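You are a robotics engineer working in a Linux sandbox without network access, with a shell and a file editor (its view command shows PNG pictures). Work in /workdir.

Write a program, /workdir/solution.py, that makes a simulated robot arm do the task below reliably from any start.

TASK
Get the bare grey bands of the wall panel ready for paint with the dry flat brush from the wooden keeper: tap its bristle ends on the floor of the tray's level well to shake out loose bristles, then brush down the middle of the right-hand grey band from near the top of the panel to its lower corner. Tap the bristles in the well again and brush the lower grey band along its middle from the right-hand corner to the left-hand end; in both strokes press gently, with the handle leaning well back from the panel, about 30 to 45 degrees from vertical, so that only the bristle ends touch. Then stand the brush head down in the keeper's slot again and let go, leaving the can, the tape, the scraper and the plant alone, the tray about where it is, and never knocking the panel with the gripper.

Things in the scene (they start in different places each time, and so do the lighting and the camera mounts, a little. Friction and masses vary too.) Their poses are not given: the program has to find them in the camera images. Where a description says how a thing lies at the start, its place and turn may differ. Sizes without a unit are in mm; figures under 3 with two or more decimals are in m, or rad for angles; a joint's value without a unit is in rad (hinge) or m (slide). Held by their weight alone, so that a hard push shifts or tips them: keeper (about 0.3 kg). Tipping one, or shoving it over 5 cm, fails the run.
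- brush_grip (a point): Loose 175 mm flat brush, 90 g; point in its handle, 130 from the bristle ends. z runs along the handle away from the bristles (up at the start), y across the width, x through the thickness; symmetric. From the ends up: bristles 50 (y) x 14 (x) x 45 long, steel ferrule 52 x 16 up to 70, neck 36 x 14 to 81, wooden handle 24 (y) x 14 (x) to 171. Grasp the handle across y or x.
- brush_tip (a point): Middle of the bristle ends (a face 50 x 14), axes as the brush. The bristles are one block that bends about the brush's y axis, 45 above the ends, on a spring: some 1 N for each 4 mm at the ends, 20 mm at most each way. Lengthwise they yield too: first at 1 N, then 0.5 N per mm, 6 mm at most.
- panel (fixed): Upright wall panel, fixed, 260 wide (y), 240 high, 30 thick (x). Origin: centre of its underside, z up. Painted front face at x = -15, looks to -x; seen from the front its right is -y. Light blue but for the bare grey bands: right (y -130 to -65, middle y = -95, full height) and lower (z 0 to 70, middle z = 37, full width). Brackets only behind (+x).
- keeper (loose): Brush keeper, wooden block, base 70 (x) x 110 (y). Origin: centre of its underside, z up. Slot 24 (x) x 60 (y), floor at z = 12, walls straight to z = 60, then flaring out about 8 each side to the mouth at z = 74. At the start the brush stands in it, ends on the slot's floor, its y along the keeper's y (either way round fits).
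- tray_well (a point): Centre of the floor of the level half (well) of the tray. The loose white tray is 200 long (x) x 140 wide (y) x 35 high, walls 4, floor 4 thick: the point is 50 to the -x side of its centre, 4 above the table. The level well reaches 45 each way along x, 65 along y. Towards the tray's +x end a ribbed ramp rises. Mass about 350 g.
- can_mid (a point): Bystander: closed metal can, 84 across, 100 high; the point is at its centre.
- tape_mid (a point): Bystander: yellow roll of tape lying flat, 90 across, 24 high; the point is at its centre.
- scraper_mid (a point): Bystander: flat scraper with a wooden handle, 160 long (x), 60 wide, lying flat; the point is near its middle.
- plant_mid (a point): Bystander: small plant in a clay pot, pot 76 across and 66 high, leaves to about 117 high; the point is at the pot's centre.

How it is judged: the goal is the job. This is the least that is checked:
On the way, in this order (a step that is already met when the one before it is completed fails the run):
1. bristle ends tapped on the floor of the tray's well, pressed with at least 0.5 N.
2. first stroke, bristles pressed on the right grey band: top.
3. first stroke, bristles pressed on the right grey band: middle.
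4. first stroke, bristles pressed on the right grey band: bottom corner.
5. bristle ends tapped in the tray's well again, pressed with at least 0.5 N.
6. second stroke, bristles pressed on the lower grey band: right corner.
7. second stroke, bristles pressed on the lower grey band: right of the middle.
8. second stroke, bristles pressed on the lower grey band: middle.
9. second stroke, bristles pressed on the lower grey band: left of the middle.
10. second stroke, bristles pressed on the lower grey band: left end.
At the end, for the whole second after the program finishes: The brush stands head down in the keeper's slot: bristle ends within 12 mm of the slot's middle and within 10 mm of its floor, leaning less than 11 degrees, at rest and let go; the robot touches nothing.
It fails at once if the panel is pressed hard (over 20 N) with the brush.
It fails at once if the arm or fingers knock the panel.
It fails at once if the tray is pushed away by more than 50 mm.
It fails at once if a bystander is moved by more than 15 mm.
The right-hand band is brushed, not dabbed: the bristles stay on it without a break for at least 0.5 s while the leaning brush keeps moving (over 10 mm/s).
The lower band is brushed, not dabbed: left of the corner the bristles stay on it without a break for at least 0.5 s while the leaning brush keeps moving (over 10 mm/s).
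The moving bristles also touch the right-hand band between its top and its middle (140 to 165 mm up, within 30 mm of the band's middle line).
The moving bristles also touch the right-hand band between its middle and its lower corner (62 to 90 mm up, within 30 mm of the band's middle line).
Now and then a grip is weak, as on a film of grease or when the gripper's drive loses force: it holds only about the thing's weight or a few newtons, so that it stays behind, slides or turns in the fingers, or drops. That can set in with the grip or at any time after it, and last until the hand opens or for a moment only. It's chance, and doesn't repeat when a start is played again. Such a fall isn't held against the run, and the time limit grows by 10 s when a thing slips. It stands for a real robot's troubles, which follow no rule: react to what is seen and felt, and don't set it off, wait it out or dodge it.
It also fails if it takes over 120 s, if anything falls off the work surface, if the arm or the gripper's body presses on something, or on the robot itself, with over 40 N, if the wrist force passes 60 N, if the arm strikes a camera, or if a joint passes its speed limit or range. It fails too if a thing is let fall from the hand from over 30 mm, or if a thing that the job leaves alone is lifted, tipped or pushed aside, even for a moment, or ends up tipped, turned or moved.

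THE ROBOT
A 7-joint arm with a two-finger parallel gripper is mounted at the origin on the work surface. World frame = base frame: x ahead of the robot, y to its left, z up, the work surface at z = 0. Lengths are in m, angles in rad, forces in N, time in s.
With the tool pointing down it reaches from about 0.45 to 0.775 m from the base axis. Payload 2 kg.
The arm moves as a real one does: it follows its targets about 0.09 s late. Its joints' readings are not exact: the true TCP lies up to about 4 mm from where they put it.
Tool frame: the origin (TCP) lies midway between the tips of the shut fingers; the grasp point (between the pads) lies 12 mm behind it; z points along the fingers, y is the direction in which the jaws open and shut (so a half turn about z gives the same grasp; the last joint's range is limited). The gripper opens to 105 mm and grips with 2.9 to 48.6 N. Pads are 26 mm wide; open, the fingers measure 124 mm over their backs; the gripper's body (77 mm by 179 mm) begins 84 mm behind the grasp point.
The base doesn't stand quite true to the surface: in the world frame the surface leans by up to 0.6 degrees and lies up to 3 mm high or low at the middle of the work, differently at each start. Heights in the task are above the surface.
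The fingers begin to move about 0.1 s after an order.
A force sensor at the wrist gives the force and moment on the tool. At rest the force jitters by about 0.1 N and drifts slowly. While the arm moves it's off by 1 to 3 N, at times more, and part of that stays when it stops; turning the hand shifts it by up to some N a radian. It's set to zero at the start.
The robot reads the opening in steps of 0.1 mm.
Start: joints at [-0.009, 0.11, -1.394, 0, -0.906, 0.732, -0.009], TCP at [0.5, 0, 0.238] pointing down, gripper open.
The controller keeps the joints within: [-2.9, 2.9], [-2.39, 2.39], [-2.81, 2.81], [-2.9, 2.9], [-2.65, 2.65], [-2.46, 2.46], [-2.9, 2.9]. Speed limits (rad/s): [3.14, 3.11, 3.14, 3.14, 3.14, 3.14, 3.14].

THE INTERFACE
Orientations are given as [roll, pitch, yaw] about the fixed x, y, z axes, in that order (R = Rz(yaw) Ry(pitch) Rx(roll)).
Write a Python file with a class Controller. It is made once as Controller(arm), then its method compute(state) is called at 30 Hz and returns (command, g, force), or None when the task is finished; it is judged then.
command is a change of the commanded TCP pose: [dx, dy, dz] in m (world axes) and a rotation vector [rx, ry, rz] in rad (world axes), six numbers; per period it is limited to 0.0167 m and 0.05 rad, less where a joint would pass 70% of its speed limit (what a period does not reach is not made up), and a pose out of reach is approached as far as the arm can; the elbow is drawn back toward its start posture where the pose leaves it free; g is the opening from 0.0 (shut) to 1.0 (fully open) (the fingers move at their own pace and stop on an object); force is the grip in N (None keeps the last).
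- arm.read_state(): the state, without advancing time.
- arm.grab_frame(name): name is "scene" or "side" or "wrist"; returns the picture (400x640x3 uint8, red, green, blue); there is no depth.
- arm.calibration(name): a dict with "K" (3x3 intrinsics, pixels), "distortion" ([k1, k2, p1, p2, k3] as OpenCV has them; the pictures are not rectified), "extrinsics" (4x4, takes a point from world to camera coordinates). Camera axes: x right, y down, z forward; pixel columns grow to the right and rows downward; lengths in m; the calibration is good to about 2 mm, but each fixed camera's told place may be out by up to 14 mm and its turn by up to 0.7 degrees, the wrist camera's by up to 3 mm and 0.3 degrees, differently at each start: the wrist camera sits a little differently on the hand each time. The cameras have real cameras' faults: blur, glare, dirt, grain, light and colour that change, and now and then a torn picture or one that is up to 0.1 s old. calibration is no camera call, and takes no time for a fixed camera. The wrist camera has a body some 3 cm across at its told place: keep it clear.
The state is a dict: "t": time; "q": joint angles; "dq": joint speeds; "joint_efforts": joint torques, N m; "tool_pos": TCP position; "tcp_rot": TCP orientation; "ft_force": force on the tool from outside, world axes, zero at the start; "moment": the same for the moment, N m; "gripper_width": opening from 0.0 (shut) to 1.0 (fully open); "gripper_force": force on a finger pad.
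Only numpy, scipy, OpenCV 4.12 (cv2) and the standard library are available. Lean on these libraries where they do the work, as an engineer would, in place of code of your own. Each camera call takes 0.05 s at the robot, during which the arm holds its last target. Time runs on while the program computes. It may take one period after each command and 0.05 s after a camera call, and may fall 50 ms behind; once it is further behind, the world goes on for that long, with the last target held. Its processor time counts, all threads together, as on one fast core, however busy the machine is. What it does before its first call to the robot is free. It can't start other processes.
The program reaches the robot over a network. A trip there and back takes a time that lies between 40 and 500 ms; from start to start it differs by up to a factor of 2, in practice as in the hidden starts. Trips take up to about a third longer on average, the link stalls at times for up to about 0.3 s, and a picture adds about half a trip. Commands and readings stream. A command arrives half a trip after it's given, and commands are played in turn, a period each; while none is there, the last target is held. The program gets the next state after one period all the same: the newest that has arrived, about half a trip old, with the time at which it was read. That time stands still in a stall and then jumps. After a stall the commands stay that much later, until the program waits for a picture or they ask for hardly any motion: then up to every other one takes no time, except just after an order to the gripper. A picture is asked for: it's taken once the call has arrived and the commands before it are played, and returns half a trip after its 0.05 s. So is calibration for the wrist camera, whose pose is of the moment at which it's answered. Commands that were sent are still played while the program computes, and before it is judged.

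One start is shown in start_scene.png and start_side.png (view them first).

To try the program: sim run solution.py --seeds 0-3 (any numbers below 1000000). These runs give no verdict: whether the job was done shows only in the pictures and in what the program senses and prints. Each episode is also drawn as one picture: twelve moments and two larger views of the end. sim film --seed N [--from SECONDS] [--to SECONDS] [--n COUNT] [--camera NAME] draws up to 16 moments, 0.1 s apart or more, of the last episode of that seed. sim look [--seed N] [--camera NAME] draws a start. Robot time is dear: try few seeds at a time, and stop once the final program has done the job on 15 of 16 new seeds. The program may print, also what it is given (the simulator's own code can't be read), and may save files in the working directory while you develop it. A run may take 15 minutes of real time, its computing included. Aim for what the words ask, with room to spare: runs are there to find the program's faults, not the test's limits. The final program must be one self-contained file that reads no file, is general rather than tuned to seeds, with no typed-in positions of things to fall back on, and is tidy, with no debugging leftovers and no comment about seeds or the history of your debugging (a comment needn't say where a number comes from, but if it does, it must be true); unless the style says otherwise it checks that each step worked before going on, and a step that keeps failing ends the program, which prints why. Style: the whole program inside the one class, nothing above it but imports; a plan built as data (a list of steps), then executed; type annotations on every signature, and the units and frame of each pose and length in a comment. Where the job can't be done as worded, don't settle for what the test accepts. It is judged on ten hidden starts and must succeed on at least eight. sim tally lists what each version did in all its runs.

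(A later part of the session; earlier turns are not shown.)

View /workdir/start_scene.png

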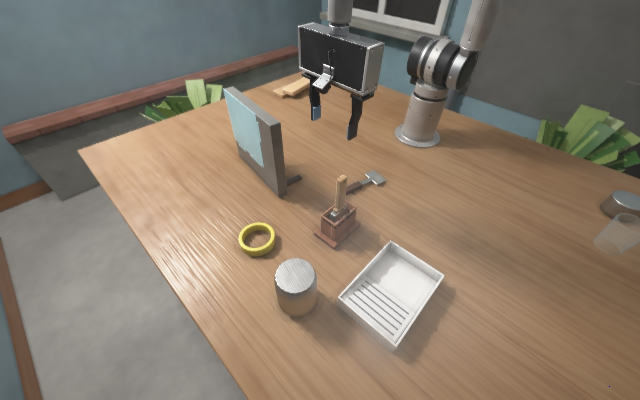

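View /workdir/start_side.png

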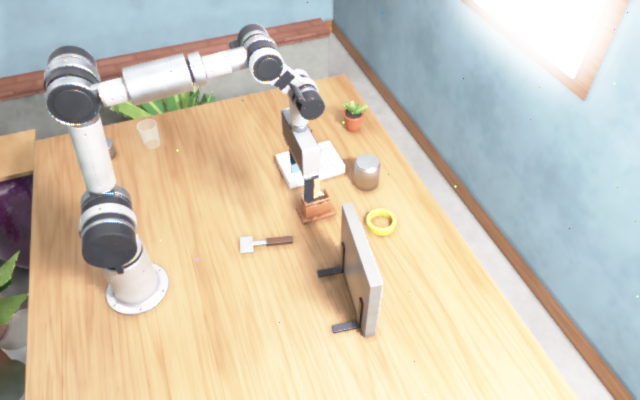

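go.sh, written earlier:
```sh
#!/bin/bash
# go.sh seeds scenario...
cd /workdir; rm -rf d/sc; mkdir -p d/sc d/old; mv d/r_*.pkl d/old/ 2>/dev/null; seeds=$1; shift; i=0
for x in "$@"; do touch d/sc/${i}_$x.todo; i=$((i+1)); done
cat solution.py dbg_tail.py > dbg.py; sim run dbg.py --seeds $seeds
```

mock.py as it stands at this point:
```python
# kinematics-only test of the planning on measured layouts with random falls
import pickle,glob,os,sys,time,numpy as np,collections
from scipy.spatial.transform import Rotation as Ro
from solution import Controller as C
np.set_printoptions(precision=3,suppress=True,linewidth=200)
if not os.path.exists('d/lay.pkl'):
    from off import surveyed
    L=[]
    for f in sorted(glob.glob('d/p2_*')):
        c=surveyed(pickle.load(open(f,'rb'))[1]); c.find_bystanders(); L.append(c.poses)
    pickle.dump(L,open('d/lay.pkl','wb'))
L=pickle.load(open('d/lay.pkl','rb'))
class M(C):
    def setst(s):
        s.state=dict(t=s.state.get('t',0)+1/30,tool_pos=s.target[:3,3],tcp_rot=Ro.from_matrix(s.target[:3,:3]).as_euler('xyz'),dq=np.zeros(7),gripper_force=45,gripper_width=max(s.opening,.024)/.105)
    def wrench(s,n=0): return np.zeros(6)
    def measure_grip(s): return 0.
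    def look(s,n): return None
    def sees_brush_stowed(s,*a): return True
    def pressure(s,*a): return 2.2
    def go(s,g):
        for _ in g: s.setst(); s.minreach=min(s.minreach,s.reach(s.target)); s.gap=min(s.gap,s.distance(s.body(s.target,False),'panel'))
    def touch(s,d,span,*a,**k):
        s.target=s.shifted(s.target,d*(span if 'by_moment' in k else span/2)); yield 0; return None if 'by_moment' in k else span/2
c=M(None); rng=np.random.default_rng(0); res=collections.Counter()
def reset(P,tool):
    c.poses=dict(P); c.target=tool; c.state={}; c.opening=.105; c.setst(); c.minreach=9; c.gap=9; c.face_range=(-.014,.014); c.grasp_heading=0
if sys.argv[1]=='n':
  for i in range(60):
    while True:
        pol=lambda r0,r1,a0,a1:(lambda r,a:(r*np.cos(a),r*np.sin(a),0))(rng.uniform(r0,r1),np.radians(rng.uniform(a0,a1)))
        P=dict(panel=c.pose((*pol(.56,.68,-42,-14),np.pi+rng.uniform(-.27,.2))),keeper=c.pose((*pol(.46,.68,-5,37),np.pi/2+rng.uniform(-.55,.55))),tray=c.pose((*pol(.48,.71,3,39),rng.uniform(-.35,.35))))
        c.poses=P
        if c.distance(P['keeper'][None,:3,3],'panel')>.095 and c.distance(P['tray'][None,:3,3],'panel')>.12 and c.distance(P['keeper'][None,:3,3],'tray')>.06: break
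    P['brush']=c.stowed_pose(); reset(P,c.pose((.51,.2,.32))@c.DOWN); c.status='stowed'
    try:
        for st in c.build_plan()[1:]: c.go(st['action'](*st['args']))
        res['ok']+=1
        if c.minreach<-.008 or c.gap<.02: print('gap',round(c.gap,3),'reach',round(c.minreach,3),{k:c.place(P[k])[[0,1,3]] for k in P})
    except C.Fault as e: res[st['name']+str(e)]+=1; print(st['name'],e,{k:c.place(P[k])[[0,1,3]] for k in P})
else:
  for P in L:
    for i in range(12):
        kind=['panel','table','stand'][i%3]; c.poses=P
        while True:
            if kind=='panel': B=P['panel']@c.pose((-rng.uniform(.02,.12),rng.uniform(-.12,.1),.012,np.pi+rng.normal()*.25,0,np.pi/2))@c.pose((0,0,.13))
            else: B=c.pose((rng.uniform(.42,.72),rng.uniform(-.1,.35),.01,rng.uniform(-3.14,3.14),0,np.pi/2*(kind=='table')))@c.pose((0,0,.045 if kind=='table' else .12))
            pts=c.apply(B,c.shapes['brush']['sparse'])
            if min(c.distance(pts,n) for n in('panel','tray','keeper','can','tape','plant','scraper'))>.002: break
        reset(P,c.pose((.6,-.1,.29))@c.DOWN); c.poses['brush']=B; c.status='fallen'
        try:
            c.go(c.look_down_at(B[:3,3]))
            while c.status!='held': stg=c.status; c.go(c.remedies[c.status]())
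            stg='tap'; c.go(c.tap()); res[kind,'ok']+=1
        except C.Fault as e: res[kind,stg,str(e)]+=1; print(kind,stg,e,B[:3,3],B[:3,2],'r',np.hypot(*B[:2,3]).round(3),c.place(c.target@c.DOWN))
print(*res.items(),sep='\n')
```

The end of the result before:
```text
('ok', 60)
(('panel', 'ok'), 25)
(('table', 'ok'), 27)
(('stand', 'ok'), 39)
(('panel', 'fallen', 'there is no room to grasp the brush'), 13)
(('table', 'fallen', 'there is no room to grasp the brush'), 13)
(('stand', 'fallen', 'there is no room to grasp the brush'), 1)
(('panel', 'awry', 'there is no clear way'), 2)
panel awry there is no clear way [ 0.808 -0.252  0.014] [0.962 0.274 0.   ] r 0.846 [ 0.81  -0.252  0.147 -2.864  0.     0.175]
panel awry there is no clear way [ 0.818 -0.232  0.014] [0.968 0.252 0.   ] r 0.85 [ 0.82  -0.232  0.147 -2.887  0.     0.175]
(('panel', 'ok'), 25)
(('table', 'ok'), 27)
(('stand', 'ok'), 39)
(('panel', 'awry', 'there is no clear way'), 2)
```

```bash
cd /workdir; python3 - <<'E'
s=open('mock.py').read()
s=s.replace("print(kind,stg,e,B[:3,3]","hp=c.apply(B,np.array([[0,0,z] for z in(-.03,0,.03)])); print({n:round(c.distance(hp,n)*1e3) for n in('panel','tray','keeper','can','tape','plant','scraper') if c.distance(hp,n)<.07},kind,stg,e,B[:3,3]")
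open('mock.py','w').write(s)
E
OMP_NUM_THREADS=1 python3 -W ignore mock.py f | grep -e 'table fallen' -e 'stand fallen' | cut -c1-170 & ./go.sh 30-37 | grep -v -e drawn -e 'done:' -e 'grasp True'; wait
```

```text
{'scraper': 16} table fallen there is no room to grasp the brush [0.56  0.074 0.01 ] [-1.     0.019  0.   ] r 0.564 [ 0.475  0.074  0.29  -0.     0.     0.   ]
{'keeper': 19} table fallen there is no room to grasp the brush [0.486 0.255 0.01 ] [-0.15  -0.989  0.   ] r 0.549 [ 0.401  0.255  0.29  -0.     0.     0.   ]
{'plant': 57} table fallen there is no room to grasp the brush [0.639 0.299 0.01 ] [ 0.682 -0.731  0.   ] r 0.705 [ 0.554  0.299  0.29  -0.     0.     0.   ]
{'plant': 25} table fallen there is no room to grasp the brush [0.724 0.3   0.01 ] [0.998 0.067 0.   ] r 0.783 [ 0.639  0.3    0.29  -0.     0.     0.   ]
{'plant': 25} table fallen there is no room to grasp the brush [0.727 0.271 0.01 ] [0.937 0.349 0.   ] r 0.776 [ 0.642  0.271  0.29  -0.     0.     0.   ]
{'plant': 27} table fallen there is no room to grasp the brush [0.622 0.322 0.01 ] [-0.047  0.999  0.   ] r 0.7 [ 0.537  0.322  0.29  -0.     0.     0.   ]
{'panel': 56, 'scraper': 70} table fallen there is no room to grasp the brush [ 0.584 -0.004  0.01 ] [-0.984  0.178  0.   ] r 0.584 [ 0.499 -0.004  0.29  -0.     0.     0
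{'panel': 59, 'scraper': 35} table fallen there is no room to grasp the brush [ 0.528 -0.052  0.01 ] [0.949 0.315 0.   ] r 0.53 [ 0.447 -0.052  0.29  -0.     0.     0.   
{'panel': 40} table fallen there is no room to grasp the brush [ 0.543 -0.099  0.01 ] [ 0.994 -0.107  0.   ] r 0.552 [ 0.458 -0.099  0.29  -0.     0.     0.   ]
{'panel': 23, 'keeper': 58} table fallen there is no room to grasp the brush [ 0.583 -0.061  0.01 ] [ 0.285 -0.958  0.   ] r 0.586 [ 0.498 -0.061  0.29  -0.     0.     0.
{'panel': 32} stand fallen there is no room to grasp the brush [ 0.592 -0.036  0.13 ] [0. 0. 1.] r 0.593 [ 0.507 -0.036  0.29  -0.     0.     0.   ]
{'keeper': 66, 'scraper': 66} table fallen there is no room to grasp the brush [ 0.537 -0.007  0.01 ] [-0.116 -0.993  0.   ] r 0.537 [ 0.452 -0.007  0.29  -0.     0.     
{'keeper': 45, 'scraper': 60} table fallen there is no room to grasp the brush [ 0.524 -0.056  0.01 ] [-0.852 -0.523  0.   ] r 0.527 [ 0.446 -0.057  0.29  -0.     0.     
{'tray': 60, 'can': 31} table fallen there is no room to grasp the brush [0.656 0.149 0.01 ] [-0.48   0.877  0.   ] r 0.673 [ 0.571  0.149  0.29  -0.     0.     0.   ]
seed 30: ran (64.99 s, 3.88 s of it while the program computed)
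  peaks (forces smoothed over 0.04 s; joint_speed as a share of its limit): {'wrist_N': 2.58, 'joint_speed': 0.5}
  printed:
          4.5 {'panel': array([ 0.497, -0.288, -0.001,  3.129]), 'tray': array([ 0.596,  0.388, -0.003,  0.113]), 'keeper': array([ 0.473,  0.204, -0.003,  1.178])} [0.33, 0.5, 0.27, 0.48, 0.42]
          13.9 grip same [0.31, 0.3, 0.31, 0.3, 0.3] [ 0.5 -1.7  1. ] -0.0
          17.7 grip same [0.32, 0.31, 0.32, 0.32, 0.31] [4.3 2.6 3.8] 3.9
          20.9 touch 13.6
          25.3 grip same [0.38, 0.39, 0.39, 0.35, 0.38] [0.5 0.1 0.9] 1.0
          27.7 touch 16.0
          31.7 drag F [2.199 2.327 2.469] depth 5.3 4.0 lean [39.0, 39.0] reach 0.119
          36.1 grip same [0.32, 0.31, 0.33, 0.33, 0.33] [5.1 2.5 3.7] 3.4
          39.5 touch 16.0
          43.9 grip same [0.36, 0.35, 0.34, 0.34, 0.35] [-0.5 -1.1  0.1] 0.6
          46.6 touch 10.7
          50.9 drag F [1.853 2.072 2.503] depth 3.7 5.0 lean [39.0, 39.0] reach 0.107
          56.0 grip same [0.29, 0.29, 0.29, 0.29, 0.29] [ 1.2 -3.5  1.4] 0.0
          59.5 touch None
          62.7 stowed True [0.39, 0.32, 0.39] [-0.5  1.4 10.8] [ 0.1 -0.1  0. ]
    /workdir/d/r_1799219646587.pkl qmax [0.92 0.77 2.04 0.81 0.95 1.03 1.68] hand-panel mm 40 weak 0
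seed 31: ran (70.71 s, 4.76 s of it while the program computed)
  peaks (forces smoothed over 0.04 s; joint_speed as a share of its limit): {'wrist_N': 2.68, 'joint_speed': 0.5}
  printed:
          5.1 {'panel': array([ 0.489, -0.315,  0.001, -3.131]), 'tray': array([ 0.614,  0.247,  0.001, -0.285]), 'keeper': array([ 0.663,  0.006, -0.001,  1.486])} [0.36, 0.58, 0.39, 0.46, 0.42]
          15.9 grip same [0.21, 0.21, 0.21, 0.2, 0.21] [-0.5  0.5 -0.6] 0.9
          20.0 grip same [0.32, 0.32, 0.34, 0.32, 0.34] [9.  2.5 1.9] 1.6
          23.5 touch 15.4
          28.0 grip same [0.33, 0.33, 0.32, 0.32, 0.33] [ 2.5 -3.8  5.8] 0.2
          31.4 touch 22.7
          35.4 drag F [2.157 2.312 2.626] depth 12.0 10.4 lean [39.0, 39.0] reach 0.12
          40.1 grip same [0.32, 0.33, 0.32, 0.33, 0.32] [9.7 1.  0.9] 2.1
          43.9 touch 15.0
          48.0 grip same [0.28, 0.28, 0.28, 0.27, 0.26] [ 1.6 -4.1  4. ] -0.6
          51.2 touch 10.0
          55.5 drag F [1.969 2.203 2.383] depth 9.7 9.8 lean [39.0, 39.0] reach 0.097
          60.7 grip same [0.22, 0.22, 0.21, 0.21, 0.21] [ 1.1 -1.9  0.7] 0.7
          64.6 touch None
          68.0 stowed True [0.38, 0.29, 0.45] [ 5.9 -4.6 10.9] [-1.2 -1.2 -1. ]
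    /workdir/d/r_1799219645127.pkl qmax [0.71 0.78 1.97 0.78 0.96 1.03 1.94] hand-panel mm 34 weak 0
seed 32: ran (72.39 s, 5.38 s of it while the program computed)
  peaks (forces smoothed over 0.04 s; joint_speed as a share of its limit): {'wrist_N': 3.31, 'joint_speed': 0.49}
  printed:
          5.0 {'panel': array([ 0.587, -0.217,  0.003,  3.017]), 'tray': array([ 0.452,  0.388, -0.   ,  0.048]), 'keeper': array([ 0.534,  0.045, -0.001,  1.784])} [0.34, 0.4, 0.36, 0.49, 0.48]
          16.0 grip same [0.32, 0.31, 0.32, 0.31, 0.29] [ 2.1 -2.5  2. ] 2.0
          19.2 grip same [0.45, 0.44, 0.44, 0.44, 0.45] [2.2 3.9 1.9] 0.5
          22.6 touch 12.5
          28.0 grip same [0.29, 0.29, 0.29, 0.28, 0.28] [-2.2 -1.5  0.8] -0.2
          31.2 touch 18.0
          35.2 drag F [1.754 2.318 2.678] depth 7.2 6.3 lean [39.0, 39.0] reach 0.046
          40.3 grip same [0.45, 0.44, 0.45, 0.45, 0.45] [3.9 2.2 1.2] 0.6
          44.1 touch 12.2
          49.2 grip same [0.23, 0.23, 0.23, 0.23, 0.23] [-0.5 -3.   1.2] 1.1
          52.3 touch 11.1
          56.7 drag F [1.803 2.123 2.499] depth 6.0 6.6 lean [39.0, 39.0] reach 0.071
          62.4 grip same [0.31, 0.3, 0.31, 0.3, 0.28] [ 1.2 -0.9  0.3] -0.3
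          66.3 touch None
          69.6 stowed True [0.43, 0.38, 0.42] [2.9 2.2 8.8] [ 2.3  0.5 -1.4]
    /workdir/d/r_1799219644987.pkl qmax [1.24 0.9  1.85 0.8  0.96 1.33 2.06] hand-panel mm 38 weak 0
seed 33: ran (67.46 s, 5.57 s of it while the program computed)
  peaks (forces smoothed over 0.04 s; joint_speed as a share of its limit): {'wrist_N': 2.64, 'joint_speed': 0.51}
  printed:
          4.7 {'panel': array([ 0.483, -0.232, -0.003, -3.049]), 'tray': array([ 0.442,  0.293, -0.001,  0.12 ]), 'keeper': array([ 0.446,  0.08 , -0.005,  1.886])} [0.37, 0.45, 0.29, 0.46, 0.35]
          15.7 grip same [0.27, 0.26, 0.26, 0.27, 0.24] [0.5 0.9 2.3] -0.7
          18.6 grip same [0.41, 0.41, 0.41, 0.4, 0.4] [2.9 3.5 0.8] -0.7
          21.9 touch 15.9
          25.9 grip same [0.33, 0.34, 0.34, 0.34, 0.33] [5.  0.5 4.4] 0.5
          29.1 touch 20.3
          33.0 drag F [1.785 1.99  2.127] depth 9.6 11.7 lean [39.0, 39.0] reach 0.156
          37.7 grip same [0.42, 0.42, 0.42, 0.41, 0.41] [4.  2.  0.7] -0.9
          41.1 touch 16.0
          44.9 grip same [0.32, 0.33, 0.32, 0.33, 0.32] [ 4.8 -1.3  3.4] -0.4
          48.0 touch 13.7
          52.3 drag F [1.736 1.951 2.319] depth 11.0 13.5 lean [39.0, 39.0] reach 0.144
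          58.2 grip same [0.27, 0.25, 0.23, 0.26, 0.26] [0.  1.9 1.2] -0.7
          61.7 touch None
          64.9 stowed True [0.35, 0.28, 0.36] [-3.4  2.4  9.2] [0.4 0.5 0. ]
    /workdir/d/r_1799219656484.pkl qmax [1.14 0.63 2.22 0.84 1.01 0.94 2.14] hand-panel mm 32 weak 0
seed 34: ran (58.88 s, 4.05 s of it while the program computed)
  peaks (forces smoothed over 0.04 s; joint_speed as a share of its limit): {'wrist_N': 2.93, 'joint_speed': 0.49}
  printed:
          4.1 {'panel': array([ 0.459, -0.241, -0.003, -3.141]), 'tray': array([ 0.552,  0.422, -0.004,  0.135]), 'keeper': array([ 0.536,  0.19 , -0.001,  2.041])} [0.37, 0.47, 0.39, 0.44, 0.45]
          13.4 grip same [0.31, 0.31, 0.31, 0.31, 0.32] [-2.7 -0.7 -0.4] 0.5
          16.0 grip same [0.37, 0.37, 0.37, 0.36, 0.38] [0.2 2.6 3.7] -1.3
          18.4 touch 7.3
          22.4 grip same [0.4, 0.4, 0.41, 0.37, 0.4] [-3.3 -3.2 -3.2] -0.3
          24.5 touch 13.7
          28.5 drag F [2.056 2.153 2.678] depth 3.0 2.6 lean [39.0, 39.0] reach 0.158
          32.9 grip same [0.37, 0.37, 0.37, 0.37, 0.35] [2.7 2.1 4.6] -1.6
          35.1 touch 7.4
          39.2 grip same [0.37, 0.36, 0.37, 0.37, 0.36] [-2.5 -4.4 -3.1] 0.1
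          41.9 touch 11.9
          46.2 drag F [2.04  2.262 2.578] depth 2.6 2.2 lean [39.0, 39.0] reach 0.156
          50.8 grip same [0.32, 0.32, 0.32, 0.32, 0.31] [-2.6  1.2  0.3] 1.1
          53.8 touch None
          56.7 stowed True [0.4, 0.33, 0.43] [-1.6 -1.8 10.6] [ 3.5 -0.3  0.7]
    /workdir/d/r_1799219748613.pkl qmax [1.03 0.61 1.75 0.82 0.95 0.94 2.02] hand-panel mm 41 weak 0
seed 35: ran (64.1 s, 4.21 s of it while the program computed)
  peaks (forces smoothed over 0.04 s; joint_speed as a share of its limit): {'wrist_N': 3.21, 'joint_speed': 0.49}
  printed:
          4.3 {'panel': array([ 0.462, -0.381, -0.005,  3.01 ]), 'tray': array([ 0.467,  0.344,  0.002, -0.15 ]), 'keeper': array([ 0.61 ,  0.083, -0.004,  1.853])} [0.28, 0.54, 0.33, 0.47, 0.46]
          13.9 grip same [0.27, 0.2, 0.16, 0.26, 0.22] [ 0.5 -0.7  1.3] -0.2
          17.4 grip same [0.42, 0.41, 0.41, 0.42, 0.42] [1.  2.5 2.4] 0.3
          20.4 touch 15.9
          24.8 grip same [0.3, 0.3, 0.3, 0.3, 0.3] [ 5.2 -0.3 -1.4] 1.1
          27.4 touch 18.1
          31.3 drag F [1.842 2.222 2.5  ] depth 7.3 7.2 lean [39.0, 39.0] reach 0.106
          36.0 grip same [0.43, 0.42, 0.43, 0.42, 0.43] [2.8 3.5 3.6] 0.0
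          39.2 touch 16.2
          43.4 grip same [0.29, 0.29, 0.3, 0.28, 0.26] [ 7.9 -2.  -2.8] 3.6
          46.4 touch 12.7
          50.6 drag F [1.803 1.997 2.572] depth 7.8 9.2 lean [39.0, 39.0] reach 0.083
          55.4 grip same [0.27, 0.19, 0.25, 0.27, 0.23] [0.4 0.6 2.6] 0.1
          58.7 touch None
          61.9 stowed True [0.41, 0.37, 0.39] [ 3.3 -2.2 11.6] [ 3.9 -0.8 -1.5]
    /workdir/d/r_1799219754478.pkl qmax [1.18 0.84 1.93 0.82 0.96 1.05 1.97] hand-panel mm 36 weak 0
seed 36: ran (65.02 s, 3.96 s of it while the program computed)
  peaks (forces smoothed over 0.04 s; joint_speed as a share of its limit): {'wrist_N': 3.25, 'joint_speed': 0.55}
  printed:
          4.2 {'panel': array([ 0.513, -0.262, -0.   ,  2.918]), 'tray': array([0.419, 0.215, 0.002, 0.065]), 'keeper': array([ 0.547,  0.028, -0.002,  1.553])} [0.43, 0.53, 0.42, 0.52, 0.45]
          13.6 grip same [0.32, 0.32, 0.32, 0.32, 0.32] [-1.1  0.2  1. ] -0.9
          17.9 grip same [0.35, 0.35, 0.35, 0.33, 0.35] [3.1 1.1 3.6] 0.1
          20.8 touch 16.2
          25.6 grip same [0.32, 0.32, 0.32, 0.32, 0.3] [ 3.2 -2.5  1.2] 1.7
          28.3 touch 19.3
          32.2 drag F [1.684 2.04  2.45 ] depth 8.6 9.9 lean [39.0, 39.0] reach 0.073
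          37.0 grip same [0.36, 0.36, 0.36, 0.32, 0.34] [ 4.5 -0.1  0.6] 0.3
          40.4 touch 16.4
          44.6 grip same [0.25, 0.25, 0.25, 0.24, 0.25] [ 2.4 -3.   4.3] 0.7
          47.4 touch 13.5
          51.6 drag F [1.768 1.972 2.366] depth 9.8 11.9 lean [39.0, 39.0] reach 0.098
          56.9 grip same [0.33, 0.33, 0.33, 0.33, 0.33] [-3.3  0.2 -0.5] -1.3
          59.9 touch None
          62.8 stowed True [0.4, 0.37, 0.4] [ 2.3 -1.3 10.3] [ 0.7  0.  -0.2]
    /workdir/d/r_1799219758146.pkl qmax [1.11 0.79 2.18 0.71 0.96 1.24 2.04] hand-panel mm 30 weak 0
seed 37: ran (69.82 s, 4.78 s of it while the program computed)
  peaks (forces smoothed over 0.04 s; joint_speed as a share of its limit): {'wrist_N': 2.64, 'joint_speed': 0.49}
  printed:
          4.2 {'panel': array([ 0.461, -0.294, -0.   , -3.09 ]), 'tray': array([ 0.616,  0.285, -0.004, -0.092]), 'keeper': array([ 0.467, -0.019, -0.004,  1.491])} [0.33, 0.56, 0.35, 0.48, 0.37]
          13.9 grip same [0.35, 0.35, 0.35, 0.35, 0.35] [ 3.2  0.5 -0.7] 2.2
     13.9 s  take the brush: the grip has gone weak
          15.2 grip same [0.35, 0.35, 0.35, 0.35, 0.35] [ 3.1  0.4 -1. ] 2.4
          18.3 touch None
          22.3 grip same [0.35, 0.35, 0.35, 0.35, 0.35] [3.3 0.8 0.1] 2.7
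          25.6 grip same [0.35, 0.35, 0.35, 0.35, 0.33] [ 4.3  2.7 -3.2] 0.6
          28.5 touch 13.5
          32.2 grip same [0.33, 0.34, 0.34, 0.33, 0.33] [ 3.8 -0.7 -2. ] 0.4
          34.7 touch 18.3
          38.6 drag F [1.99  2.112 2.444] depth 7.6 7.9 lean [39.0, 39.0] reach 0.153
          42.6 grip same [0.34, 0.35, 0.34, 0.34, 0.33] [ 5.9  2.6 -2.1] 0.6
          45.5 touch 12.9
          49.3 grip same [0.34, 0.34, 0.33, 0.34, 0.34] [ 2.7 -0.8 -2.4] 0.1
          52.0 touch 12.3
          56.3 drag F [1.914 2.144 2.453] depth 7.6 8.2 lean [39.0, 39.0] reach 0.13
          61.6 grip same [0.36, 0.36, 0.36, 0.36, 0.36] [ 2.3  2.  -1.4] 2.3
          64.6 touch None
          67.6 stowed True [0.38, 0.32, 0.39] [-0.8  0.1  8. ] [ 2.   0.6 -0.1]
    /workdir/d/r_1799219785846.pkl qmax [0.8  0.68 1.92 0.8  1.01 0.95 2.21] hand-panel mm 36 weak 39
8 run
```

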